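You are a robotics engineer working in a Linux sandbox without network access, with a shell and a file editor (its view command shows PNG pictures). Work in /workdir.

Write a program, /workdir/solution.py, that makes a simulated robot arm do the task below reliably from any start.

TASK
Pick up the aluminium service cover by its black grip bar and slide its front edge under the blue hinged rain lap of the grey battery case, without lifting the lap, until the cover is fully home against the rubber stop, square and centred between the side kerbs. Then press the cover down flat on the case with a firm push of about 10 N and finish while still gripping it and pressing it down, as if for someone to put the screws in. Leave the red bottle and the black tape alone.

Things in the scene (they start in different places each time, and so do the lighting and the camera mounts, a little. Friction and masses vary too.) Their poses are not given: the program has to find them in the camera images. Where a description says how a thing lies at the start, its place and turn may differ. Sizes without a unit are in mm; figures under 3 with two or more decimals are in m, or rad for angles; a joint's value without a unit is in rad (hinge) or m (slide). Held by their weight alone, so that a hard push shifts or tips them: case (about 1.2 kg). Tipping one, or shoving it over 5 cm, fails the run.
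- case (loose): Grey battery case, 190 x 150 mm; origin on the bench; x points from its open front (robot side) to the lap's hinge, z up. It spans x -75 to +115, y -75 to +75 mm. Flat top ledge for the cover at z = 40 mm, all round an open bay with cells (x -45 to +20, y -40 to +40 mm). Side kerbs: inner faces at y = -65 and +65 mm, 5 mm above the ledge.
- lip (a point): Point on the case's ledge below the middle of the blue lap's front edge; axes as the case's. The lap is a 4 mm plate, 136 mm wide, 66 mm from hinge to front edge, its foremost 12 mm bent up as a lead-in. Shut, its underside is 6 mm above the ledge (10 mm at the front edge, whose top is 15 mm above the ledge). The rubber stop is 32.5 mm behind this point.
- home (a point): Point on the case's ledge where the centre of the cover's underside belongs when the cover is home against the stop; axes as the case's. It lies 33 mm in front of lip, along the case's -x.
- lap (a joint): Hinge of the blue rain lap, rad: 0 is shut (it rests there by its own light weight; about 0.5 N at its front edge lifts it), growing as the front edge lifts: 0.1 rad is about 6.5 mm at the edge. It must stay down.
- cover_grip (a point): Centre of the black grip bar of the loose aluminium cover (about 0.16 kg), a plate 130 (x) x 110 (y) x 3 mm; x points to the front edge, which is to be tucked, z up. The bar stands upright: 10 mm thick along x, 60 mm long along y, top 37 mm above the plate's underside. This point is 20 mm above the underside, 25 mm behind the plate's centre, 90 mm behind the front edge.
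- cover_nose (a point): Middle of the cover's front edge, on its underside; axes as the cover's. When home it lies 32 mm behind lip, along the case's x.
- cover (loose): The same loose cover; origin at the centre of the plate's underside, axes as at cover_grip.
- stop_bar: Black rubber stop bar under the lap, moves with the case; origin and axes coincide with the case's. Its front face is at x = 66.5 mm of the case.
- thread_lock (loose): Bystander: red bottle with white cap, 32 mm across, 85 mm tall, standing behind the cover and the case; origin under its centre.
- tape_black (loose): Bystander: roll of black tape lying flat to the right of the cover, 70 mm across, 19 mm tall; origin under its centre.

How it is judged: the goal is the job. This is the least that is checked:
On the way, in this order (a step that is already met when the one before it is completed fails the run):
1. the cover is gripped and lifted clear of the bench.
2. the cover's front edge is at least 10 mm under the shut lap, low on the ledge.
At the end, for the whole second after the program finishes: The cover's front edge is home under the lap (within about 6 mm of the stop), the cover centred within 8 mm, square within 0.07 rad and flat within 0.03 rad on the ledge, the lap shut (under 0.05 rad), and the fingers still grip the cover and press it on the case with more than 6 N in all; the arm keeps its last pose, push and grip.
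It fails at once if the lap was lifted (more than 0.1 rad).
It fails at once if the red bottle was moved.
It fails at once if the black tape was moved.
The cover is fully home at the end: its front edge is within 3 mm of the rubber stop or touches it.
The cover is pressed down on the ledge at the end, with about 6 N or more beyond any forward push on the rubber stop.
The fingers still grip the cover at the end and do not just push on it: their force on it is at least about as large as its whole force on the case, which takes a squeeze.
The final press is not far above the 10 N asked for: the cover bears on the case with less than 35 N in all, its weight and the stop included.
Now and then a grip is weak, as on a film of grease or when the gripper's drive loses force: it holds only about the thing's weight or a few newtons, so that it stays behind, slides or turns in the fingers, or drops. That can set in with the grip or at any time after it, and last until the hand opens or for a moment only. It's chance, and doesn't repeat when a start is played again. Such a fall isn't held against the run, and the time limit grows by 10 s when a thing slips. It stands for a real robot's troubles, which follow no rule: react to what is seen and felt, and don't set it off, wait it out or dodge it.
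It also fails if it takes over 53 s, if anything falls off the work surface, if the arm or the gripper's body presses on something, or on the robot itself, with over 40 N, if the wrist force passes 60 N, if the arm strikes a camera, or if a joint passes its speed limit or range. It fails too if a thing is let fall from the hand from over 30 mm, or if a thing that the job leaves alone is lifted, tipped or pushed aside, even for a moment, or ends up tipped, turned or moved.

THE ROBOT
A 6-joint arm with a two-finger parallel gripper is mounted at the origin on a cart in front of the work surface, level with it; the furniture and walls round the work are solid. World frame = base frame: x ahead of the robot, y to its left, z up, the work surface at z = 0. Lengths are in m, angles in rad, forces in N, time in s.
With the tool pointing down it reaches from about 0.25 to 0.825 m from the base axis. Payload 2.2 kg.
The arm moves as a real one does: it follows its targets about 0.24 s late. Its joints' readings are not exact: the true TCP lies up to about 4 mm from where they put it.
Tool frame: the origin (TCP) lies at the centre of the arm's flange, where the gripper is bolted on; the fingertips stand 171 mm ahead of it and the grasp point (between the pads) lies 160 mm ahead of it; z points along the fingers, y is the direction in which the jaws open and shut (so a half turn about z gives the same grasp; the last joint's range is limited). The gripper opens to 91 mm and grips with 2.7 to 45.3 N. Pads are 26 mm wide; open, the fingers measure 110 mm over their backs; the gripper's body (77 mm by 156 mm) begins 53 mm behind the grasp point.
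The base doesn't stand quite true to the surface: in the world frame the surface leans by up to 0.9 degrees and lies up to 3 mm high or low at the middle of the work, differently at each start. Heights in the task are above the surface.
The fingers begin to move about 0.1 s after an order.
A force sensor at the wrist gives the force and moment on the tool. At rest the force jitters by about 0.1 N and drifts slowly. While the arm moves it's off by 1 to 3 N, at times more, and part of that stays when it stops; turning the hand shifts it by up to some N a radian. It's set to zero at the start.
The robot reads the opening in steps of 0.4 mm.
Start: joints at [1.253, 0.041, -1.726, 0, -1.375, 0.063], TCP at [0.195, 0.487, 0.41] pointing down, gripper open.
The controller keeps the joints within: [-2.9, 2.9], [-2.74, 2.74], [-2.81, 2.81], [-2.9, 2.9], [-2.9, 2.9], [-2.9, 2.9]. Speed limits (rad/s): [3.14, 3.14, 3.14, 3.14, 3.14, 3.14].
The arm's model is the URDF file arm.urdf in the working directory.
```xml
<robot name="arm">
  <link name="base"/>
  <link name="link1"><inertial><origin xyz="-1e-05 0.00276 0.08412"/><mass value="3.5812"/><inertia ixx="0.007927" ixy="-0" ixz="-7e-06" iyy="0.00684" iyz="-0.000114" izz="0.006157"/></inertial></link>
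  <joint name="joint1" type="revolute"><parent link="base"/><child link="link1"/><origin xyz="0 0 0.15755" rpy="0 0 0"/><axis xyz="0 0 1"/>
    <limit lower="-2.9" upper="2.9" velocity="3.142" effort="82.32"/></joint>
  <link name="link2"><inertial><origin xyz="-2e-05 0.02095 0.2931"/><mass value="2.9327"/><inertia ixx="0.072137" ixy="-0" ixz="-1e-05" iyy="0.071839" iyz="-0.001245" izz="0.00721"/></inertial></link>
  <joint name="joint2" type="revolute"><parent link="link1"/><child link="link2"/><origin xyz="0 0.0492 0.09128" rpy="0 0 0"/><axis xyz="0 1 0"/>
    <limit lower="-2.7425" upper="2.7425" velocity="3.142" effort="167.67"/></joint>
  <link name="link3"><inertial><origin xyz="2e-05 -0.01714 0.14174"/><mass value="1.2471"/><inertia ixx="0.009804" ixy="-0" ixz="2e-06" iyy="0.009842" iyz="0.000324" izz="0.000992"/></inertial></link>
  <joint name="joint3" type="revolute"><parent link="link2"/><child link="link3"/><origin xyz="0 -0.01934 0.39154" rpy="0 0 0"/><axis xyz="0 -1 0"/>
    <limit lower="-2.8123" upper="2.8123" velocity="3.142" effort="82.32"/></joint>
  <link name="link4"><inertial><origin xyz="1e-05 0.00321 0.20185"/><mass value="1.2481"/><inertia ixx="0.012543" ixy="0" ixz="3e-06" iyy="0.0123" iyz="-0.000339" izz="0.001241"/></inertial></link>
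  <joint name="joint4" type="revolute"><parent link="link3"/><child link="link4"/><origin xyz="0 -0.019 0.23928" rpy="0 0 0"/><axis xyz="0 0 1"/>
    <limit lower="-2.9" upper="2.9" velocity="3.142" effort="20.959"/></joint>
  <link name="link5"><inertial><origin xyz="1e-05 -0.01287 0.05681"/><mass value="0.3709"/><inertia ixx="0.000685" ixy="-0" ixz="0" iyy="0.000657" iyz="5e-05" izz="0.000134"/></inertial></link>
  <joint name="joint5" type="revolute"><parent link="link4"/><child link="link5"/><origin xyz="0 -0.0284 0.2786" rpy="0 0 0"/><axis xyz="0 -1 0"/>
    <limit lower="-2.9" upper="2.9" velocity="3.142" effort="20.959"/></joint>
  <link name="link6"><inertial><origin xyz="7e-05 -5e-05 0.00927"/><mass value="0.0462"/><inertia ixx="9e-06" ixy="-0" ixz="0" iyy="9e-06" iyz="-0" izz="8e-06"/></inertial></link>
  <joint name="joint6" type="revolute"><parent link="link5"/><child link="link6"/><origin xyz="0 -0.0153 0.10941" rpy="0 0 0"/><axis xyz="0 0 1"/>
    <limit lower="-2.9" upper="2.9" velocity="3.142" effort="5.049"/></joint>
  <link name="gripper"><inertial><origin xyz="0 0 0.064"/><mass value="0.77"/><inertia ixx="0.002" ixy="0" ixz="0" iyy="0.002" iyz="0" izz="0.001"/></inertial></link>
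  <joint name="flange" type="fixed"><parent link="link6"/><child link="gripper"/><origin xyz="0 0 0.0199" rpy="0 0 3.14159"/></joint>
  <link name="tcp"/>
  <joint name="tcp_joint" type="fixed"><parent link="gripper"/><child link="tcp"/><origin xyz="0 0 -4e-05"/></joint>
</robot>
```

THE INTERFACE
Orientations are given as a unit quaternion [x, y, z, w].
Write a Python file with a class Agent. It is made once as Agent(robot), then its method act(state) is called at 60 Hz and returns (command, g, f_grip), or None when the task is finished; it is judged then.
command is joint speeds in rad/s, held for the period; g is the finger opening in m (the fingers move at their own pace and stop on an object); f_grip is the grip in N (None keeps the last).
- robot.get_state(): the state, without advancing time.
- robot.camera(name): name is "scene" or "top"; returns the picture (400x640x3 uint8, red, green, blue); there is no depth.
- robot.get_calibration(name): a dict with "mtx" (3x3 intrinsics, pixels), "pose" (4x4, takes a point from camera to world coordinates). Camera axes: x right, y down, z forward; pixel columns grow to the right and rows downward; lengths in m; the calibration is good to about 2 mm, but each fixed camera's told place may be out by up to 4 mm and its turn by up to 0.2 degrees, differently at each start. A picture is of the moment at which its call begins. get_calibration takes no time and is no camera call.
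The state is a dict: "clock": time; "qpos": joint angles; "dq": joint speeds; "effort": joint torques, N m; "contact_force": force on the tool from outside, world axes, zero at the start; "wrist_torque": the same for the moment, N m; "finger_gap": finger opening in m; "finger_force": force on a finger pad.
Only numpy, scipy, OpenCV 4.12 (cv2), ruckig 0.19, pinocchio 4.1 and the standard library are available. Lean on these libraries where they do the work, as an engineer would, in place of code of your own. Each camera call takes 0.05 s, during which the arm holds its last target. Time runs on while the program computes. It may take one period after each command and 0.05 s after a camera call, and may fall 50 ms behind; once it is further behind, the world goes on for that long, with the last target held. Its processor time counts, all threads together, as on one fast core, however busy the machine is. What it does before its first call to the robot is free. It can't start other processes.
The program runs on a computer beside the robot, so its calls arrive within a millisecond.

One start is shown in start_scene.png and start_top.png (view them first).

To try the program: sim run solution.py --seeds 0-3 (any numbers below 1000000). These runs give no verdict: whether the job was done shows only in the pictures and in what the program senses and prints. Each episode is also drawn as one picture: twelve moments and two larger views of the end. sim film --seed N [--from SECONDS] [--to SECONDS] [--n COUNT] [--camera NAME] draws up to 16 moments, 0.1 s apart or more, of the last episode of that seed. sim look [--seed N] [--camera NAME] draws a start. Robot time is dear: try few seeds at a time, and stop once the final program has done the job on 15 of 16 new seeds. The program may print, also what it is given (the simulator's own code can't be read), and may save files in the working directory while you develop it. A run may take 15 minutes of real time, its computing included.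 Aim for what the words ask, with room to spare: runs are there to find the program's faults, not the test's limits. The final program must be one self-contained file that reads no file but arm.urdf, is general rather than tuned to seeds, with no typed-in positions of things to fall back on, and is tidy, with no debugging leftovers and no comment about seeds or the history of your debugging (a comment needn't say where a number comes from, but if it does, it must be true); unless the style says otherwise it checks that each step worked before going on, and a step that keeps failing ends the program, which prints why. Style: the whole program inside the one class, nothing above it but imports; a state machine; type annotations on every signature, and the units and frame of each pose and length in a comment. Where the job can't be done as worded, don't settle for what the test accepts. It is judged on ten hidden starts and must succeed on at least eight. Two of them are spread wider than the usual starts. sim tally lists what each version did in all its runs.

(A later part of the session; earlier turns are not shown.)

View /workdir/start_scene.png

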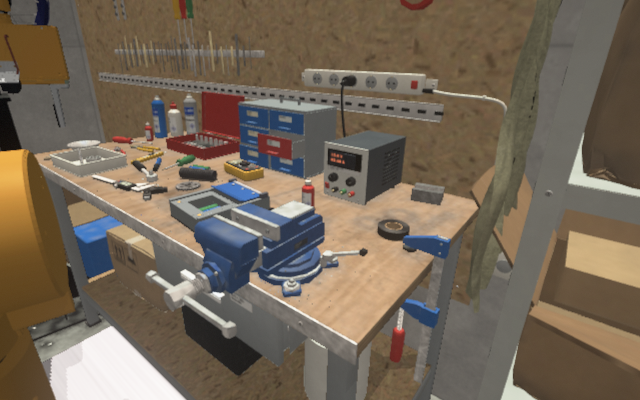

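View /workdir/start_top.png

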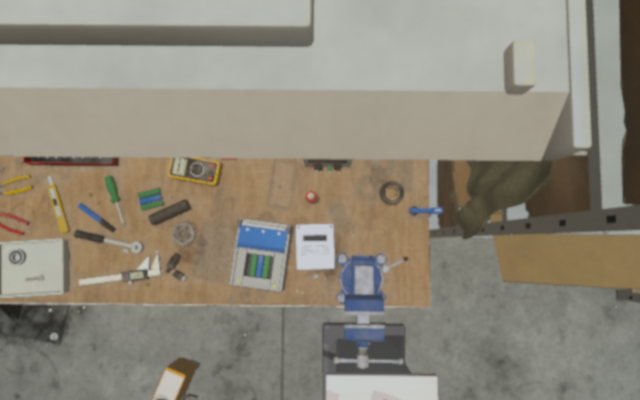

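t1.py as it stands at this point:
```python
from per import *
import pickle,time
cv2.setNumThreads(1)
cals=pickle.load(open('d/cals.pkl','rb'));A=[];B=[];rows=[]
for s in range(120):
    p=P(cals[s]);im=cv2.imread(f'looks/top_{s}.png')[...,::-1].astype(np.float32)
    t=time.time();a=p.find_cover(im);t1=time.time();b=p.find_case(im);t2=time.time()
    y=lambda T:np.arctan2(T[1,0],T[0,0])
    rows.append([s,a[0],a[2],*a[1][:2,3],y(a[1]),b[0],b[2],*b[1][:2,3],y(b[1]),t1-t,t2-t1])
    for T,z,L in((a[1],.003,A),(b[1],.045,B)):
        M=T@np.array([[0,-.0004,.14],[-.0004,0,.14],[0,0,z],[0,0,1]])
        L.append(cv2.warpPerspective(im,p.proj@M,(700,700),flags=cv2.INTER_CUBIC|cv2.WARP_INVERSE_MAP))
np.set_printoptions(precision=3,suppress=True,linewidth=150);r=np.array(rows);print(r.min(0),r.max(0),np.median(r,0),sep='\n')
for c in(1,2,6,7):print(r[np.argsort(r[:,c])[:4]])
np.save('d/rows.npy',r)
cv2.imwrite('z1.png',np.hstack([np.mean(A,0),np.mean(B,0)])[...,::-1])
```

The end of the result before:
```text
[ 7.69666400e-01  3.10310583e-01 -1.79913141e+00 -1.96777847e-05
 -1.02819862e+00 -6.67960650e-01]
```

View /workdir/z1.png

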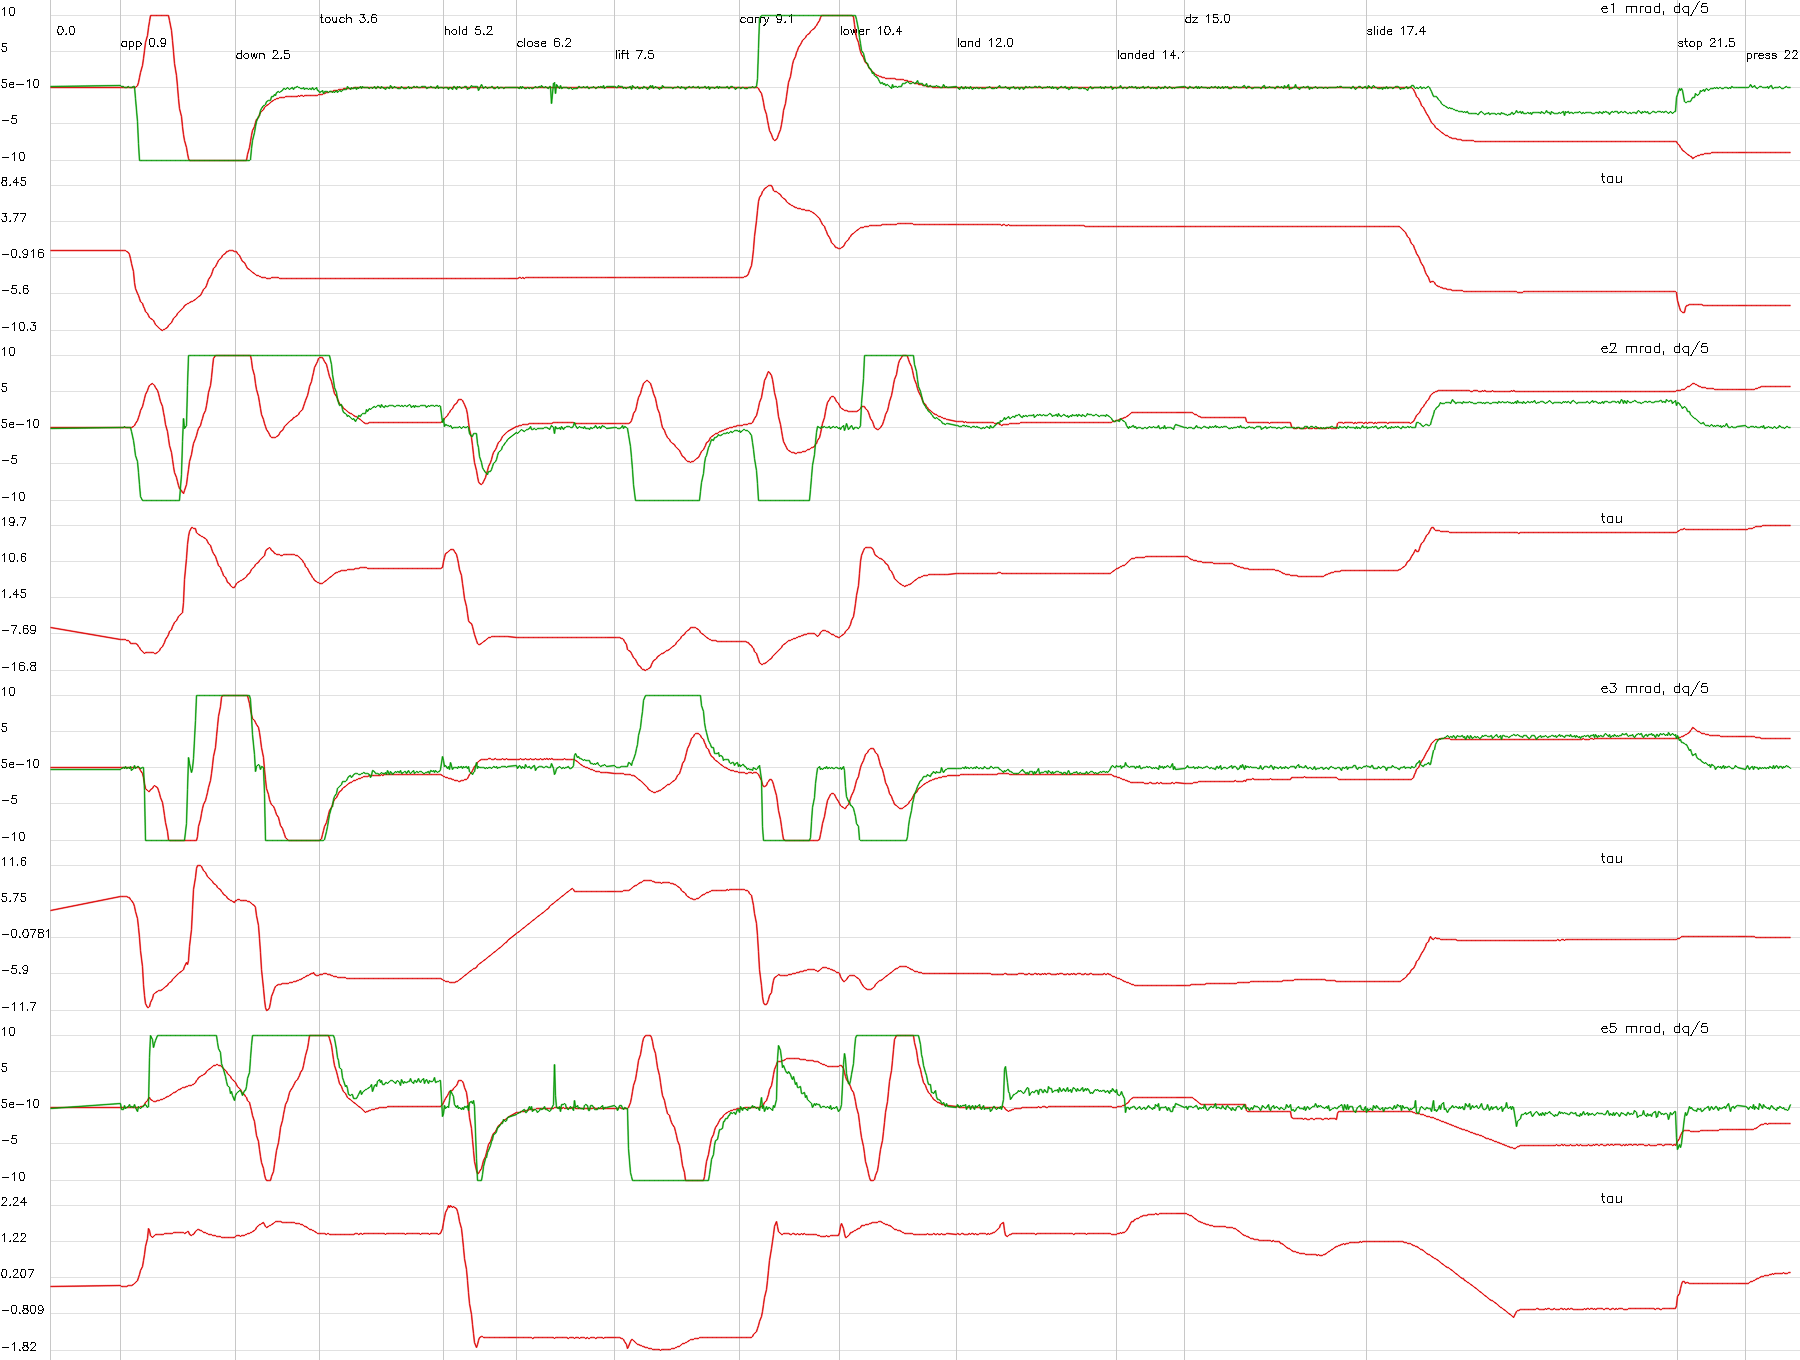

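```bash
cd /workdir; cat > solution.py <<'E'
from collections import deque
from itertools import product
from typing import Any, Generator

import cv2
import numpy as np
import pinocchio as pin
from ruckig import InputParameter, Ruckig, Synchronization, Trajectory
from scipy.ndimage import map_coordinates
from scipy.optimize import least_squares, linprog


class Agent:
    """Tucks the service cover under the battery case's lap and presses it down.

    States: look -> reach -> grip -> carry -> sight -> land -> slide -> press -> done.
    A failed step leads to withdraw (let go, look again) or, on the ledge, to regrip.
    Each state is a generator that yields once a period and returns the next state.

    Units are m, rad, s and N throughout. Frames, all with z up:
      world  the arm's base;
      case   on the bench under the case, x towards the lap's hinge;
      cover  centre of the plate's underside, x towards the edge to be tucked;
      hand   the grasp point between the pads, x along the jaws' travel.
    A "frame" is a 4x4 matrix. A "pose" is the hand in the world as the vector
    [x, y, z (m), tilt about world x, tilt about world y, yaw (rad)].
    """

    Step = Generator[None, None, Any]

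    DT = 1 / 60  # s, control period
    LAG = 0.24  # s, by which the arm follows its target
    MAX_FAULTS = 4  # faults of one kind that end the program

    # Hand; m, hand frame.
    GRASP_DEPTH = 0.160  # from the flange, where the force sensor is, to the grasp point
    TIP = 0.011  # fingertips below the grasp point
    BODY = (0.078, 0.0385)  # half length and half width of the gripper's body
    WRIST_RANGE = 2.7  # rad, usable turn of the last joint either way
    SQUEEZE = 42.0  # N

    # Cover; m, cover frame.
    HALF_LENGTH = 0.065
    HALF_WIDTH = 0.055
    PLATE = 0.003  # thickness
    BAR = (0.010, 0.060)  # size along x and y
    GRIP = (-0.025, 0.0, 0.019)  # where the grasp point goes

    # Case; m, case frame.
    LEDGE = 0.040  # z
    LIP = 0.034  # x of the lap's front edge
    HOME = 0.0015  # x of the cover's centre when its edge touches the stop
    LANDING = -0.047  # x of the cover's centre when it is set down before the lap
    SIGHT_OFFSET = 0.060  # |y| at which a corner of the held cover shows against the bench

    # Heights above the bench, m.
    TRAVEL_HEIGHT = 0.19  # grasp point of the empty hand
    LOW_CARRY = 0.075  # cover's underside, clear of the case
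    HIGH_CARRY = 0.170  # cover's underside, clear of the bench's other things too

    # Plan view of the bench; m, world frame.
    CELL = 0.004
    CORNER = (0.15, -0.50)
    CELLS = (200, 325)

    PRESS = 10.0  # N, the hand's final push
    WEIGHT = 1.6  # N, of the cover

    def __init__(self, robot: Any) -> None:
        cv2.setNumThreads(1)
        self.robot = robot
        self.model = pin.buildModelFromUrdf("arm.urdf")
        self.data = self.model.createData()
        self.tcp = self.model.getFrameId("tcp")
        self.tcp_to_hand = pin.SE3(  # the hand's frame in the tool frame, m
            np.array([[0.0, 1, 0], [1, 0, 0], [0, 0, -1]]), np.array([0, 0, self.GRASP_DEPTH]))

        calibration = robot.get_calibration("top")
        self.projection = calibration["mtx"] @ np.linalg.inv(calibration["pose"])[:3]
        self.eye = calibration["pose"][:3, 3]  # camera position, m, world

        self.sensed = robot.get_state()
        self.joints = np.array(self.sensed["qpos"])  # rad, the arm's target
        self.target = self.hand_pose()  # pose that the arm is sent to
        self.parking = self.target.copy()  # pose out of the camera's way
        self.wrenches: deque = deque(maxlen=12)  # latest [force N, moment N m], world axes
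        self.zero = np.zeros(6)  # the same with the hand touching nothing
        self.opening = self.sensed["finger_gap"]  # m, ordered
        self.holding = False

        self.case: np.ndarray | None = None  # frame of the case in the world, m
        self.cover = np.eye(4)  # frame of the cover where it was seen lying, world, m
        self.held = np.eye(4)  # frame of the cover in the hand, m
        self.width = self.BAR[0]  # m, of the bar between the pads
        self.bench = 0.0  # m, world z of the bench as the arm feels it
        self.wood = np.zeros(2)  # chroma of the bench top
        self.room = np.zeros(self.CELLS[::-1])  # m, distance to the nearest obstacle, plan view
        self.route = np.zeros((0, 6))  # poses along which the cover is carried
        self.carry_height = self.HIGH_CARRY
        self.on_ledge = False

        self.faults: dict[str, int] = {}
        self.states = {step.__name__: step for step in (
            self.look, self.reach, self.grip, self.carry, self.sight, self.land,
            self.slide, self.press, self.regrip, self.withdraw)}
        self.state = "look"
        self.routine = self.look()

    # ------------------------------------------------------------------ state machine

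    def act(self, state: dict) -> tuple[np.ndarray, float, float] | None:
        """Runs the current state for one period; gives joint speeds (rad/s), opening (m), grip (N)."""
        self.sensed = state
        self.wrenches.append(np.r_[state["contact_force"], state["wrist_torque"]])
        following = self.watch_grip()
        while True:
            if following in ("done", "failed"):
                return None
            if following:
                self.state, self.routine = following, self.states[following]()
            try:
                next(self.routine)
                break
            except StopIteration as end:
                following = end.value
        goal = np.clip(self.solve(self.target), self.model.lowerPositionLimit + 0.02,
                       self.model.upperPositionLimit - 0.02)
        speeds = (goal - self.joints) / self.DT
        speeds /= max(1.0, np.max(np.abs(speeds) / (0.8 * self.model.velocityLimit)))
        self.joints = self.joints + speeds * self.DT
        return speeds, self.opening, self.SQUEEZE

    def watch_grip(self) -> str | None:
        """Interrupts any state when the cover is lost, or held weakly on the ledge."""
        if not self.holding:
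            return None
        if self.sensed["finger_gap"] < self.width / 2:
            self.holding = False
            return self.fault("the cover left the fingers", "withdraw")
        if self.on_ledge and not self.gripping():
            self.holding = False
            return self.fault("the grip weakened", "regrip")
        return None

    def fault(self, reason: str, remedy: str) -> str:
        """Reports a failed step; gives the remedy, or gives up if the fault keeps coming."""
        self.faults[reason] = self.faults.get(reason, 0) + 1
        if self.faults[reason] >= self.MAX_FAULTS:
            print(f"giving up in '{self.state}': {reason}, {self.MAX_FAULTS} times")
            return "failed"
        print(f"{self.sensed['clock']:.1f} s, {self.state}: {reason}; going to '{remedy}'")
        return remedy

    def look(self) -> Step:
        """Finds the case, the cover and the obstacles, and chooses the grip and the route."""
        yield
        picture = self.picture()
        self.case = self.find_case(picture)
        if self.case is None:
            return self.fault("the case is not to be seen", "look")
        cover = self.find_cover(picture)
        if cover is None:
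            return self.fault("the cover is not to be seen", "look")
        self.cover = cover
        self.map_obstacles(picture)
        if not self.plan():
            return self.fault("the wrist cannot turn far enough for any grip", "look")
        return "reach"

    def reach(self) -> Step:
        """Brings the open fingers down on either side of the bar."""
        self.opening = min(self.width + 0.036, 0.090)
        near = self.pose_for(self.cover @ self.frame(0, 0, 0.008))
        near[2] += self.bench
        yield from self.move(np.r_[near[:2], self.TRAVEL_HEIGHT, near[3:]], 0.5, 1.2)
        yield from self.wait(self.LAG)
        self.tare()
        above = near + np.r_[0.035 * self.frame_of(near)[:3, 2], 0, 0, 0]
        if not ((yield from self.move(above, 0.3, 1.2, guard=10.0))
                and (yield from self.move(near, 0.06, 0.5, guard=8.0))):
            return self.fault("the hand met something on its way down", "withdraw")
        return "grip"

    def grip(self) -> Step:
        """Feels for the plate with the fingertips, backs off to the grip's height and closes."""
        yield from self.settle()
        self.tare()
        up = self.frame_of(self.target)[:3, 2]
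        if not (yield from self.feel(-up, 0.011, 0.028, 2.0)):
            return self.fault("the fingertips did not find the plate", "withdraw")
        touched = self.hand_pose()
        rise = self.GRIP[2] - self.PLATE - self.TIP + up @ (touched - self.target)[:3]
        yield from self.move(self.target + np.r_[rise * up, 0, 0, 0], 0.05, 0.5)
        yield from self.settle()
        self.tare()
        self.opening = 0.0
        for _ in range(round(1.2 / self.DT)):
            yield
            if self.gripping():
                break
        yield from self.wait(0.15)
        if not self.gripping():
            return self.fault("the fingers did not close firmly on the bar",
                              "regrip" if self.on_ledge else "withdraw")
        self.holding = True
        if self.on_ledge:
            self.zero[2] -= self.WEIGHT
            return "land"
        self.bench = self.cover_now()[2, 3] - self.cover[2, 3]
        return "carry"

    def carry(self) -> Step:
        """Lifts the cover and takes it along the route to the case's side."""
        height = self.bench + self.GRIP[2]
        route = self.route + [0, 0, height + self.carry_height, 0, 0, 0]
        yield from self.move(route[0], 0.2, 0.6)
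        yield from self.follow(route)
        yield from self.move(np.r_[route[-1, :2], height + self.LOW_CARRY, route[-1, 3:]], 0.2, 0.6)
        return "sight"

    def sight(self) -> Step:
        """Measures the held cover with the camera that found the case, so that its error cancels."""
        yield from self.settle()
        expected = self.cover_now()
        expected[2, 3] -= self.bench
        seen = self.find_held_cover(self.picture(), expected)
        if seen is None:
            return self.fault("the held cover is not where it should be", "land")
        seen[2, 3] += self.bench
        self.held = np.linalg.inv(self.frame_of(self.hand_pose())) @ seen
        return "land"

    def land(self) -> Step:
        """Sets the cover on the ledge before the lap and levels it there by feel."""
        if not self.on_ledge:
            self.tare()
            above = self.case @ self.frame(self.LANDING, 0, self.bench + self.LEDGE + 0.013)
            if (yield from self.move(self.pose_for(above), 0.12, 0.5, guard=6.0)):
                yield from self.settle()
                self.tare()
                if not (yield from self.feel(np.array([0, 0, -1.0]), 0.008, 0.03, 1.5)):
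                    return self.fault("the cover did not meet the ledge", "withdraw")
        trouble = yield from self.bear(6.0, 0.015)
        if trouble:
            return self.fault(trouble, "regrip" if self.on_ledge else "withdraw")
        self.on_ledge = True
        return "slide"

    def slide(self) -> Step:
        """Slides the cover in, skimming the ledge, until the rubber stop is felt."""
        resting = self.hand_pose()
        along, _, up = self.cover_now()[:3, :3].T
        home = self.pose_for(self.case @ self.frame(self.HOME, 0, 0))
        distance = along[:2] @ (home - resting)[:2]  # m, to the stop
        home[2:5] = resting[2:5] + [distance * along[2], 0, 0]
        skim = np.r_[0.0008 * up, 0, 0, 0]
        short = np.r_[0.007 * along, 0, 0, 0]
        if distance > 0.035:
            # A short hop first, so that the joints' friction has turned before the cover is close.
            yield from self.move(resting + 4 * skim + 0.3 * short, 0.04, 0.4)
            yield from self.move(resting + skim + (home - resting) * 0.018 / distance, 0.03, 0.3)
        if not (yield from self.move(home + skim - short, 0.025, 0.3, guard=12.0)):
            return self.fault("the cover jammed on its way in", "regrip")
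        yield from self.settle()
        zero = self.zero
        self.tare()
        stopped = yield from self.feel(along, 0.005, 0.015, 1.2)
        self.zero = zero
        if not stopped:
            return self.fault("the rubber stop was not felt", "regrip")
        self.target[:2] = self.hand_pose()[:2] + 0.0005 * along[:2]
        return "press"

    def press(self) -> Step:
        """Presses the cover down and checks that it has stayed at the stop."""
        at_stop = self.cover_now()
        trouble = yield from self.bear(self.WEIGHT + self.PRESS, 0.030)
        if trouble:
            return self.fault(trouble, "regrip")
        if (np.linalg.inv(at_stop) @ self.cover_now())[0, 3] < -0.0015:
            return self.fault("the cover crept back from the stop", "slide")
        print(f"cover home, pressed with {self.load()[2] - self.WEIGHT:.1f} N")
        return "done"

    def regrip(self) -> Step:
        """Lets go of the cover where it lies on the ledge, to take it afresh."""
        self.holding = False
        self.opening = min(self.width + 0.020, 0.090)
        self.target = self.hand_pose()
        yield from self.wait(0.35)
        yield from self.move(self.target + [0, 0, 0.005, 0, 0, 0], 0.05, 0.5)
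        return "grip"

    def withdraw(self) -> Step:
        """Lets go and takes the arm out of the camera's way."""
        self.holding = self.on_ledge = False
        self.opening = min(self.width + 0.036, 0.090)
        self.target = self.hand_pose()
        yield from self.wait(0.4)
        clear = self.target + np.r_[0.04 * self.frame_of(self.target)[:3, 2], 0, 0, 0]
        yield from self.move(np.r_[clear[:2], max(clear[2], self.TRAVEL_HEIGHT), clear[3:]], 0.4, 1.2)
        yield from self.move(self.parking, 0.6, 1.5)
        return "look"

    # ------------------------------------------------------------------ motion and touch

    def wait(self, seconds: float) -> Step:
        for _ in range(round(seconds / self.DT)):
            yield

    def settle(self) -> Step:
        """Waits until the arm has caught up with its target."""
        yield from self.wait(self.LAG + 0.1)
        for _ in range(round(0.5 / self.DT)):
            if np.max(np.abs(self.sensed["dq"])) < 0.01:
                break
            yield

    def profile(self, change: np.ndarray, speeds: list[float], accelerations: list[float]) -> np.ndarray:
        """Samples a straight, jerk-limited move from zero to `change` once a period."""
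        request = InputParameter(len(change))
        request.current_position = [0.0] * len(change)
        request.target_position = list(change)
        request.max_velocity = speeds
        request.max_acceleration = accelerations
        request.max_jerk = [8 * a for a in accelerations]
        request.synchronization = Synchronization.Phase
        trajectory = Trajectory(len(change))
        Ruckig(len(change)).calculate(request, trajectory)
        times = np.linspace(0, trajectory.duration, int(trajectory.duration / self.DT) + 2)[1:]
        return np.array([trajectory.at_time(t)[0] for t in times])

    def move(self, pose: np.ndarray, speed: float, acceleration: float, guard: float = np.inf) -> Step:
        """Moves straight to a pose (m/s, m/s^2); stops and gives False if the force passes `guard` (N)."""
        for self.target in self.target + self.profile(
                pose - self.target, [speed] * 3 + [0.8, 0.8, 1.8], [acceleration] * 3 + [3, 3, 4]):
            yield
            if np.linalg.norm(self.load()[:3]) > guard:
                self.target = self.hand_pose()
                return False
        return True

    def follow(self, route: np.ndarray) -> Step:
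        """Runs gently through a smooth series of poses."""
        steps = np.diff(route, axis=0)
        seconds = np.maximum(np.linalg.norm(steps[:, :3], axis=1) / 0.22, np.abs(steps[:, 5]) / 1.5)
        progress = np.r_[0, np.cumsum(seconds + 1e-6)]  # s, at full speed
        for (done,) in self.profile(progress[-1:], [1.0], [2.5]):
            self.target = np.array([np.interp(done, progress, column) for column in route.T])
            yield

    def feel(self, direction: np.ndarray, speed: float, reach: float, force: float) -> Step:
        """Creeps along a world direction (m/s, up to `reach` m); True when `force` (N) resists."""
        for _ in range(round((reach / speed + self.LAG) / self.DT)):
            self.target[:3] += direction * speed * self.DT
            yield
            if -direction @ self.load()[:3] > force:
                return True
        return False

    def bear(self, force: float, tolerance: float) -> Step:
        """Makes the cover bear flat on the ledge with `force` (N); gives what went wrong, if anything.

        The cover is flat when its centre of pressure lies well inside the plate: the hand
        tilts until that is within `tolerance` (m) of a point just ahead of the bar.
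        """
        start = self.hand_pose()
        steady = 0.0  # s
        for _ in range(round(6.0 / self.DT)):
            yield
            load, pose = self.load(), self.hand_pose()
            hand = self.frame_of(pose)
            pivot = (hand @ self.held @ [-0.005, 0, 0, 1])[:3]  # m, world
            flange = (hand @ [0, 0, self.GRASP_DEPTH, 1])[:3]  # m, world
            moment = (load[3:] + np.cross(flange - pivot, load[:3]))[:2]  # N m, about the pivot
            offset = np.linalg.norm(moment) / max(load[2], 1.0)  # m, of the centre of pressure
            if start[2] - pose[2] > 0.005:
                return "the cover gave way under the press"
            if np.linalg.norm(pose[3:5]) > 0.07:
                return "the cover does not lie flat"
            shortfall = force - load[2]
            if abs(shortfall) > 0.3:
                self.target[2] -= np.clip(0.0003 * shortfall, -0.002, 0.002) * self.DT
            if load[2] > 2.0 and offset > 0.7 * tolerance:
                turn = np.r_[0.5 * moment / load[2] * self.DT, 0]
                self.target[:3] += np.cross(turn, pose[:3] - pivot)
                self.target[3:] += turn
            good = abs(shortfall) < 0.1 * self.PRESS and offset < tolerance
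            steady = steady + self.DT if good else 0.0
            if steady > 0.4:
                return None
        return "the press did not settle"

    def tare(self) -> None:
        self.zero = np.mean(list(self.wrenches)[-8:], axis=0)

    def load(self) -> np.ndarray:
        """Force (N) and moment about the flange (N m) from outside since the last tare, world axes."""
        return np.mean(list(self.wrenches)[-3:], axis=0) - self.zero

    def gripping(self) -> bool:
        return (abs(self.sensed["finger_gap"] - self.width) < 0.003
                and self.sensed["finger_force"] > self.SQUEEZE / 2)

    # ------------------------------------------------------------------ frames and kinematics

    @staticmethod
    def frame(x: float, y: float, z: float, yaw: float = 0.0) -> np.ndarray:
        """A level frame at (x, y, z) m in its parent, turned by `yaw` rad."""
        return Agent.frame_of(np.array([x, y, z, 0.0, 0.0, yaw]))

    @staticmethod
    def frame_of(pose: np.ndarray) -> np.ndarray:
        rotation = pin.exp3(np.r_[pose[3:5], 0.0]) @ pin.exp3(np.r_[0.0, 0.0, pose[5]])
        return pin.SE3(rotation, pose[:3].copy()).homogeneous

    def pose_of(self, frame: np.ndarray) -> np.ndarray:
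        """The pose of a hand frame, its yaw within half a turn of the wrist's middle."""
        tilt = pin.log3(pin.Quaternion.FromTwoVectors(np.array([0, 0, 1.0]), frame[:3, 2].copy()).matrix())
        level = pin.exp3(-tilt) @ frame[:3, :3]
        middle = self.middle_yaw(frame[:3, 3])
        yaw = middle + (np.arctan2(level[1, 0], level[0, 0]) - middle + np.pi) % (2 * np.pi) - np.pi
        return np.r_[frame[:3, 3], tilt[:2], yaw]

    @staticmethod
    def middle_yaw(position: np.ndarray) -> float:
        """The hand's yaw (rad) with the last joint at zero, at a position (m, world)."""
        return np.arctan2(position[1], position[0]) - np.pi / 2

    @staticmethod
    def apply(frame: np.ndarray, points: np.ndarray) -> np.ndarray:
        """Takes points (m) from a frame to its parent."""
        return points @ frame[:3, :3].T + frame[:3, 3]

    def hand_pose(self) -> np.ndarray:
        """The pose that the joints read."""
        pin.framesForwardKinematics(self.model, self.data, np.asarray(self.sensed["qpos"]))
        return self.pose_of((self.data.oMf[self.tcp] * self.tcp_to_hand).homogeneous)

    def cover_now(self) -> np.ndarray:
        """Frame of the held cover in the world, m."""
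        return self.frame_of(self.hand_pose()) @ self.held

    def pose_for(self, cover: np.ndarray) -> np.ndarray:
        """The pose that puts the held cover at a frame in the world (m)."""
        return self.pose_of(cover @ np.linalg.inv(self.held))

    def solve(self, pose: np.ndarray) -> np.ndarray:
        """Joint angles (rad) for a pose close to the last one, by Newton's method."""
        goal = pin.SE3(self.frame_of(pose)) * self.tcp_to_hand.inverse()
        joints = self.joints.copy()
        for _ in range(3):
            jacobian = pin.computeFrameJacobian(self.model, self.data, joints, self.tcp)
            pin.framesForwardKinematics(self.model, self.data, joints)
            error = pin.log6(self.data.oMf[self.tcp].actInv(goal)).vector
            joints += np.linalg.solve(jacobian.T @ jacobian + 1e-6 * np.eye(6), jacobian.T @ error)
        return joints

    # ------------------------------------------------------------------ planning

    def plan(self) -> bool:
        """Chooses among the four quarter turns of the hand on the bar, and the route for it.

        The bar is gripped by its flat faces unless the gripper's body then lacks room.
        """
        body = self.outline(-self.BODY[0], self.BODY[0], -self.BODY[1], self.BODY[1], 0.053)[:, :3]
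        beside = self.case @ self.frame(self.LANDING, self.camera_side() * self.SIGHT_OFFSET, 0)
        options = []
        for quarter in range(4):
            self.held = np.linalg.inv(self.frame(*self.GRIP, quarter * np.pi / 2))
            start, end = self.pose_for(self.cover), self.pose_for(beside)
            if max(abs(p[5] - self.middle_yaw(p)) for p in (start, end)) > self.WRIST_RANGE:
                continue
            room = self.clearance(self.apply(self.frame_of(start), body)).min()
            cost, route, low = self.find_route(start[5], end[5], beside)
            rank = (max(0.008 - room, 0.0) + 0.004 * (quarter % 2), not low, cost)
            options.append((np.round(rank, 4).tolist(), quarter, route, low, self.held))
        if not options:
            return False
        _, quarter, self.route, low, self.held = min(options)
        self.width = self.BAR[quarter % 2]
        self.carry_height = self.LOW_CARRY if low else self.HIGH_CARRY
        self.carry_height = max(self.carry_height, self.cover[2, 3] + 0.035)
        return True

    def find_route(self, yaw_from: float, yaw_to: float, goal: np.ndarray) -> tuple[float, np.ndarray, bool]:
        """The best curve for the cover from where it lies to `goal` (frame, world, m), at z = 0.

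        It keeps over bare bench as far as it can, where a dropped cover does no harm.
        Gives its cost, its poses, and whether it is clear enough to be taken low.
        """
        s = np.linspace(0, 1, 31)
        first, last = complex(*self.cover[:2, 3]), complex(*goal[:2, 3])  # m, world x + iy
        shifts = np.linspace(-0.15, 0.15, 7)
        bends = np.array([(first + last) / 2 + complex(*shift) for shift in product(shifts, shifts)])
        ramps = np.array([np.clip((s - a) / (b - a), 0, 1) for a, b in
                          ((0, 1), (0, 0.6), (0.2, 0.7), (0.25, 1), (0.5, 1))])
        centres, yaws = (a.reshape(-1, len(s)) for a in np.broadcast_arrays(
            (1 - s) ** 2 * first + 2 * s * (1 - s) * bends[:, None, None] + s ** 2 * last,
            yaw_from + (yaw_to - yaw_from) * ramps ** 2 * (3 - 2 * ramps)))
        rim = self.apply(self.held, self.plate_outline(0.012)[:, :3]) @ [1, 1j, 0]  # m, hand
        hands = centres - np.exp(1j * yaws) * complex(*self.held[:2, 3])
        swept = hands[..., None] + np.exp(1j * yaws)[..., None] * rim
        points = np.stack([swept.real, swept.imag, np.zeros(swept.shape)], axis=-1)

        room = self.clearance(points).min(axis=2)
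        moved = np.abs(swept - swept[:, :1]).max(axis=2)
        low = np.all(room > np.minimum(0.015, room[:, :1] - 0.004 + 0.12 * moved), axis=1)
        x, y, _ = np.moveaxis(self.apply(np.linalg.inv(self.case), points), -1, 0)
        over_lap = ((x > self.LIP) & (x < 0.115) & (np.abs(y) < 0.075)).mean(axis=2)
        lengths = np.abs(np.diff(swept, axis=1)).max(axis=2)
        hazard = 1 + 150 * np.maximum(0.03 - room, 0) + 15 * over_lap
        costs = np.sum(lengths * hazard[:, 1:], axis=1)
        best = np.lexsort((costs, ~low))[0]
        route = np.zeros((len(s), 6))
        route[:, 0], route[:, 1], route[:, 5] = hands[best].real, hands[best].imag, yaws[best]
        return costs[best], route, bool(low[best])

    def clearance(self, points: np.ndarray) -> np.ndarray:
        """Distance in plan (m, negative inside) from world points to the nearest obstacle."""
        cells = (points[..., :2] - self.CORNER) / self.CELL
        return map_coordinates(self.room, [cells[..., 1], cells[..., 0]], order=1, mode="nearest")

    def camera_side(self) -> float:
        """The sign of the camera's y in the case frame."""
        return np.copysign(1.0, self.apply(np.linalg.inv(self.case), self.eye)[1])

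    # ------------------------------------------------------------------ vision

    def picture(self) -> np.ndarray:
        """The top camera's picture in linear light, 0 to 1."""
        return ((self.robot.camera("top").astype(np.float32) + 4) / 259) ** 2.2

    @staticmethod
    def chroma(picture: np.ndarray) -> np.ndarray:
        """Blueness and greenness as log ratios, which shadows hardly change."""
        red, green, blue = cv2.split(np.log(picture + 0.004))
        return cv2.merge([blue - red, green - (red + blue) / 2])

    def pixels(self, points: np.ndarray) -> np.ndarray:
        """Column and row of world points (m)."""
        rays = self.apply(self.projection, points)
        return rays[..., :2] / rays[..., 2:]

    def plan_view(self, image: np.ndarray, z: float) -> np.ndarray:
        """Resamples an image on the world plane at height z (m): columns along x, rows along y."""
        cells = np.array([[self.CELL, 0, self.CORNER[0]], [0, self.CELL, self.CORNER[1]], [0, 0, z], [0, 0, 1]])
        return cv2.warpPerspective(image, self.projection @ cells, self.CELLS,
                                   flags=cv2.INTER_LINEAR | cv2.WARP_INVERSE_MAP)

    def search(self, image: np.ndarray, z: float, patches: list[tuple], yaws: np.ndarray) -> tuple[float, np.ndarray]:
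        """Best correlation, and its frame (world, m), of a pattern at height z (m).

        The pattern is painted from patches (x from, x to, half width, value), m in its own frame.
        """
        view, half = self.plan_view(image, z), 30
        rows, columns = np.mgrid[-half:half + 1, -half:half + 1] * self.CELL
        best = (-1.0, np.eye(4))
        for yaw in yaws:
            local = (columns + 1j * rows) * np.exp(-1j * yaw)
            pattern = np.zeros(local.shape + view.shape[2:], np.float32)
            mask = np.zeros(local.shape, np.float32)
            for x_from, x_to, half_width, value in patches:
                inside = (local.real >= x_from) & (local.real <= x_to) & (np.abs(local.imag) <= half_width)
                pattern[inside], mask[inside] = value, 1
            scores = cv2.matchTemplate(view, pattern, cv2.TM_CCOEFF_NORMED, mask=mask)
            _, score, _, cell = cv2.minMaxLoc(np.where(np.abs(scores) <= 1, scores, 0))
            if score > best[0]:
                best = score, self.frame(*(self.CORNER + (np.array(cell) + half) * self.CELL), 0, yaw)
        return best

    @staticmethod
    def outline(x_from: float, x_to: float, y_from: float, y_to: float, z: float,
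                spacing: float = 0.004, inset: float = 0.0) -> np.ndarray:
        """Rows of [point (m), outward normal] round a rectangle, `inset` m clear of its corners."""
        xs, ys = (np.linspace(a + inset, b - inset, round((b - a) / spacing))
                  for a, b in ((x_from, x_to), (y_from, y_to)))
        return np.array([[x, y, z, n, 0, 0] for x, n in ((x_from, -1), (x_to, 1)) for y in ys]
                        + [[x, y, z, 0, n, 0] for y, n in ((y_from, -1), (y_to, 1)) for x in xs])

    def plate_outline(self, spacing: float, inset: float = 0.0) -> np.ndarray:
        return self.outline(-self.HALF_LENGTH, self.HALF_LENGTH, -self.HALF_WIDTH, self.HALF_WIDTH,
                            self.PLATE, spacing, inset)

    def find_edges(self, image: np.ndarray, frame: np.ndarray, outline: np.ndarray, reach: float) -> np.ndarray:
        """Seeks the steepest outward fall of an image within `reach` pixels of an outline's points.

        Gives rows of [point (m, own frame), pixel, pixel normal, whether there is an edge].
        """
        points, normals = outline[:, :3], outline[:, 3:]
        pixels = self.pixels(self.apply(frame, points))
        outward = self.pixels(self.apply(frame, points + 0.001 * normals)) - pixels
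        outward /= np.linalg.norm(outward, axis=1, keepdims=True)
        offsets = np.arange(-reach - 1, reach + 1.01, 0.125)
        samples = (pixels[:, None] + offsets[:, None] * outward[:, None]).astype(np.float32)
        profiles = cv2.remap(image, samples, None, cv2.INTER_CUBIC)
        falls = profiles[:, :-16] - profiles[:, 16:]
        peak, strength = falls.argmax(axis=1), falls.max(axis=1)
        found = (peak > 0) & (peak < falls.shape[1] - 1) & (strength > 0.2 * abs(np.percentile(strength, 80)))
        return np.c_[points, pixels + offsets[peak + 8, None] * outward, outward, found]

    def fit(self, parts: list[tuple[np.ndarray, np.ndarray]], frame: np.ndarray,
            reaches: tuple[float, ...], turn: bool = True) -> tuple[np.ndarray, float]:
        """Shifts and turns a frame (world, m) until each (image, outline) part lies on its edges.

        Gives the frame and the share of the outline that agrees with it.
        """
        def moved(change: np.ndarray) -> np.ndarray:
            result = self.frame(0, 0, 0, change[2] if turn else 0.0) @ frame
            result[:3, 3] = frame[:3, 3] + [change[0], change[1], 0]
            return result

        def misses(change: np.ndarray, edges: np.ndarray) -> np.ndarray:
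            apart = self.pixels(self.apply(moved(change), edges[:, :3])) - edges[:, 3:5]
            return np.sum(apart * edges[:, 5:7], axis=1) * edges[:, 7]

        share = 0.0
        for reach in reaches:
            edges = np.vstack([self.find_edges(image, frame, outline, reach) for image, outline in parts])
            best = least_squares(misses, np.zeros(3 if turn else 2), args=(edges,), f_scale=0.4, max_nfev=20,
                                 loss="soft_l1" if reach > 2 else "cauchy", x_scale=0.003)
            frame, share = moved(best.x), np.mean((np.abs(best.fun) < 0.7) * edges[:, 7])
        return frame, share

    def find_case(self, picture: np.ndarray) -> np.ndarray | None:
        """Frame of the case (world, m), from the blue lap and the bay of cells."""
        lap = self.outline(self.LIP, 0.094, -0.068, 0.068, 0.050, inset=0.008)
        lap = lap[lap[:, 3] < 1]
        lap[lap[:, 3] < 0, 2] = 0.0545
        bay = self.outline(-0.045, 0.020, -0.040, 0.040, self.LEDGE, inset=0.008)
        red, _, blue = cv2.split(picture ** 0.5)
        parts = [(blue - red, lap), (-red, bay)]
        if self.case is not None:  # The cover may now hide much of it.
            case, share = self.fit(parts, self.case, (2, 1.5))
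            return case if share > 0.4 else self.case
        score, case = self.search(self.chroma(picture), 0.045, [
            (-0.085, 0.100, 0.085, (-1.1, 0)),  # bench
            (-0.075, 0.100, 0.075, (0, 0)),  # case
            (self.LIP, 0.094, 0.068, (2.2, 0.3)),  # lap
            (-0.045, 0.020, 0.030, (0, 1.1)),  # green cells
            (-0.045, 0.020, 0.009, (2.2, 0.3)),  # blue cell
        ], np.arange(-1.32, 1.33, 0.12))
        case, share = self.fit(parts, case, (4, 2, 1.5))
        return case if score > 0.6 and share > 0.5 else None

    def find_cover(self, picture: np.ndarray) -> np.ndarray | None:
        """Frame of the loose cover (world, m), which may lie on the case or lean on it."""
        blue = np.ascontiguousarray(picture[..., 2])
        score, cover = self.search(blue ** 0.4, self.PLATE, [
            (-0.075, 0.075, 0.065, 0.35),  # surroundings
            (-self.HALF_LENGTH, self.HALF_LENGTH, self.HALF_WIDTH, 1.0),  # plate
            (-0.033, -0.017, 0.032, 0.15),  # bar and its foot
        ], np.radians(np.arange(0, 360, 10)))
        parts, share = [(blue, self.plate_outline(0.004, 0.008))], 0.0
        for reach in (5, 3, 2):
            cover, share = self.fit(parts, self.rest(cover), (reach,))
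        return cover if score > 0.45 and share > 0.4 else None

    def rest(self, cover: np.ndarray) -> np.ndarray:
        """Lowers a cover frame (world, m), along the camera's ray, to where bench and case support it."""
        grid = np.array(list(product(np.linspace(-0.062, 0.062, 42), np.linspace(-0.052, 0.052, 36), [0.0])))
        points = self.apply(cover, grid)
        x, y, _ = self.apply(np.linalg.inv(self.case), points).T
        heights = np.select([(x < -0.075) | (x > 0.115) | (np.abs(y) > 0.075), x > self.LIP, np.abs(y) > 0.065],
                            [0.0, 0.055, 0.045], self.LEDGE)
        if not heights.any():
            height, slope = 0.0, np.zeros(2)
        else:  # the lowest plane, at the cover's centre, that lies above all its supports
            arms = np.c_[np.ones(len(points)), points[:, :2] - cover[:2, 3]]
            plane = linprog([1, 0, 0], A_ub=-arms, b_ub=-heights, bounds=(None, None)).x
            height, slope = plane[0], plane[1:]
        centre = self.eye + (cover[:3, 3] - self.eye) * (height - self.eye[2]) / (cover[2, 3] - self.eye[2])
        tilt = np.array([slope[1], -slope[0]]) * np.sinc(np.arctan(np.linalg.norm(slope)) / np.pi) ** -1
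        tilt /= np.sqrt(1 + slope @ slope)
        return self.frame_of(np.r_[centre, tilt, self.pose_of(cover)[5]])

    def find_held_cover(self, picture: np.ndarray, expected: np.ndarray) -> np.ndarray | None:
        """Frame (world, m) of the held cover, from the front corner that shows against the bench."""
        rim = self.plate_outline(0.002, 0.006)
        corner = rim[(rim[:, 0] > 0.012) & (rim[:, 1] * self.camera_side() > 0.030)]
        paleness = np.clip(self.chroma(picture)[..., 0], self.wood[0], self.wood[0] + 1.3)
        cover, _ = self.fit([(paleness, corner)], expected, (6, 2), turn=False)
        cover, share = self.fit([(np.ascontiguousarray(picture[..., 2]), corner)], cover, (1.5,), turn=False)
        return cover if share > 0.5 else None

    def map_obstacles(self, picture: np.ndarray) -> None:
        """Counts all that lacks the bench's colour as an obstacle, save the cover and the case."""
        chroma = self.plan_view(self.chroma(picture), 0.0)
        own = np.zeros(picture.shape[:2], np.uint8)
        for frame, (x_from, x_to), half_width, top in ((self.case, (-0.075, 0.115), 0.077, 0.058),
                                                       (self.cover, (-0.065, 0.065), 0.055, self.PLATE)):
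            box = np.array(list(product((x_from - 0.006, x_to + 0.006),
                                        (-half_width - 0.006, half_width + 0.006), (0, top))))
            hull = cv2.convexHull(np.round(self.pixels(self.apply(frame, box))).astype(np.int32))
            cv2.fillConvexPoly(own, hull, 255)
        own = self.plan_view(own, 0.0) > 0
        around = cv2.dilate(own.astype(np.uint8), np.ones((21, 21), np.uint8)).astype(bool) & ~own
        self.wood = np.median(chroma[around], axis=0)
        blueness, greenness = np.moveaxis(chroma - self.wood, -1, 0)
        foreign = ((blueness > 0.65 * abs(self.wood[0])) | (np.abs(greenness) > 0.35)) & ~own
        foreign = cv2.morphologyEx(foreign.astype(np.uint8), cv2.MORPH_CLOSE, np.ones((3, 3), np.uint8))
        foreign = cv2.morphologyEx(foreign, cv2.MORPH_OPEN, np.ones((5, 5), np.uint8))
        self.room = self.CELL * (cv2.distanceTransform(1 - foreign, cv2.DIST_L2, 5)
                                 - cv2.distanceTransform(foreign, cv2.DIST_L2, 5))
E
cat > t3.py <<'E'
import pickle,time,sys,cv2,numpy as np
from solution import Agent
cals=pickle.load(open('d/cals.pkl','rb'));R=np.load('d/rows.npy')
class Rb:
    def __init__(s,k):s.k=k
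    def get_state(s):return {'qpos':np.array([1.253,0.041,-1.726,0,-1.375,0.063]),'finger_gap':.09,'clock':0}
    def get_calibration(s,n):return cals[s.k]
    def camera(s,n):return cv2.imread(f'looks/top_{s.k}.png')[...,::-1]
np.set_printoptions(precision=3,suppress=True,linewidth=150)
ims={};cross=[];high=[];ts=[];W=[];D=[]
for k in range(120):
    a=Agent(Rb(k));t=time.time();g=a.look();next(g)
    try:next(g)
    except StopIteration as e:
        if e.value!='reach':print(k,'FAIL');continue
    ts.append(time.time()-t);W.append(a.wood)
    D.append(np.r_[a.cover[:2,3]-R[k,3:5],a.cover[2,3],a.case[:2,3]-R[k,8:10]]*1e3)
    if a.width>.02:cross.append(k)
    if a.carry_height>.1:high.append(k)
    v=a.plan_view(np.ascontiguousarray(a.robot.camera(0)[...,::-1]),0);S=3;v=cv2.resize(v,None,fx=S,fy=S)
    cs,_=cv2.findContours((cv2.resize(a.room,None,fx=S,fy=S)<0).astype(np.uint8),cv2.RETR_LIST,1);cv2.drawContours(v,cs,-1,(0,0,255),1)
    for p in a.route[::5]:
        P=a.apply(a.frame_of(p)@a.held,np.array([[.065,.055,0],[.065,-.055,0],[-.065,-.055,0],[-.065,.055,0]]))
        cv2.polylines(v,[(((P[:,:2]-a.CORNER)/a.CELL+.5)*S).astype(np.int32)],True,(0,255,0),1)
    v=np.ascontiguousarray(v[240:800,120:510].transpose(1,0,2)[::-1,::-1]);cv2.putText(v,f'{k} w{a.width} h{a.carry_height}',(5,20),0,.7,(255,255,255),2);ims[k]=v
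print('cross',cross,'\nhigh',high,'\nt',np.max(ts),np.min(W,0),np.max(W,0),np.abs(D).max(0))
pickle.dump(ims,open('d/ims.pkl','wb'))
ks=(cross[:6]+high[:6]+list(range(12)))[:12]
cv2.imwrite('z1.png',np.vstack([np.hstack([ims[k] for k in ks[i*3:i*3+3]]) for i in range(4)]))
E
OMP_NUM_THREADS=1 python3 t3.py
```

View /workdir/z1.png

```text
cross [9, 36, 53, 73, 87, 98, 101, 103] 
high [2, 12, 22, 31, 32, 33, 34, 35, 38, 42, 45, 46, 48, 51, 54, 59, 62, 63, 64, 67, 76, 77, 81, 83, 88, 92, 98, 103, 109, 112, 115, 119] 
t 0.8518548011779785 [-1.267  0.048] [-0.694  0.145] [3.358 2.601 0.    0.24  0.258]
```

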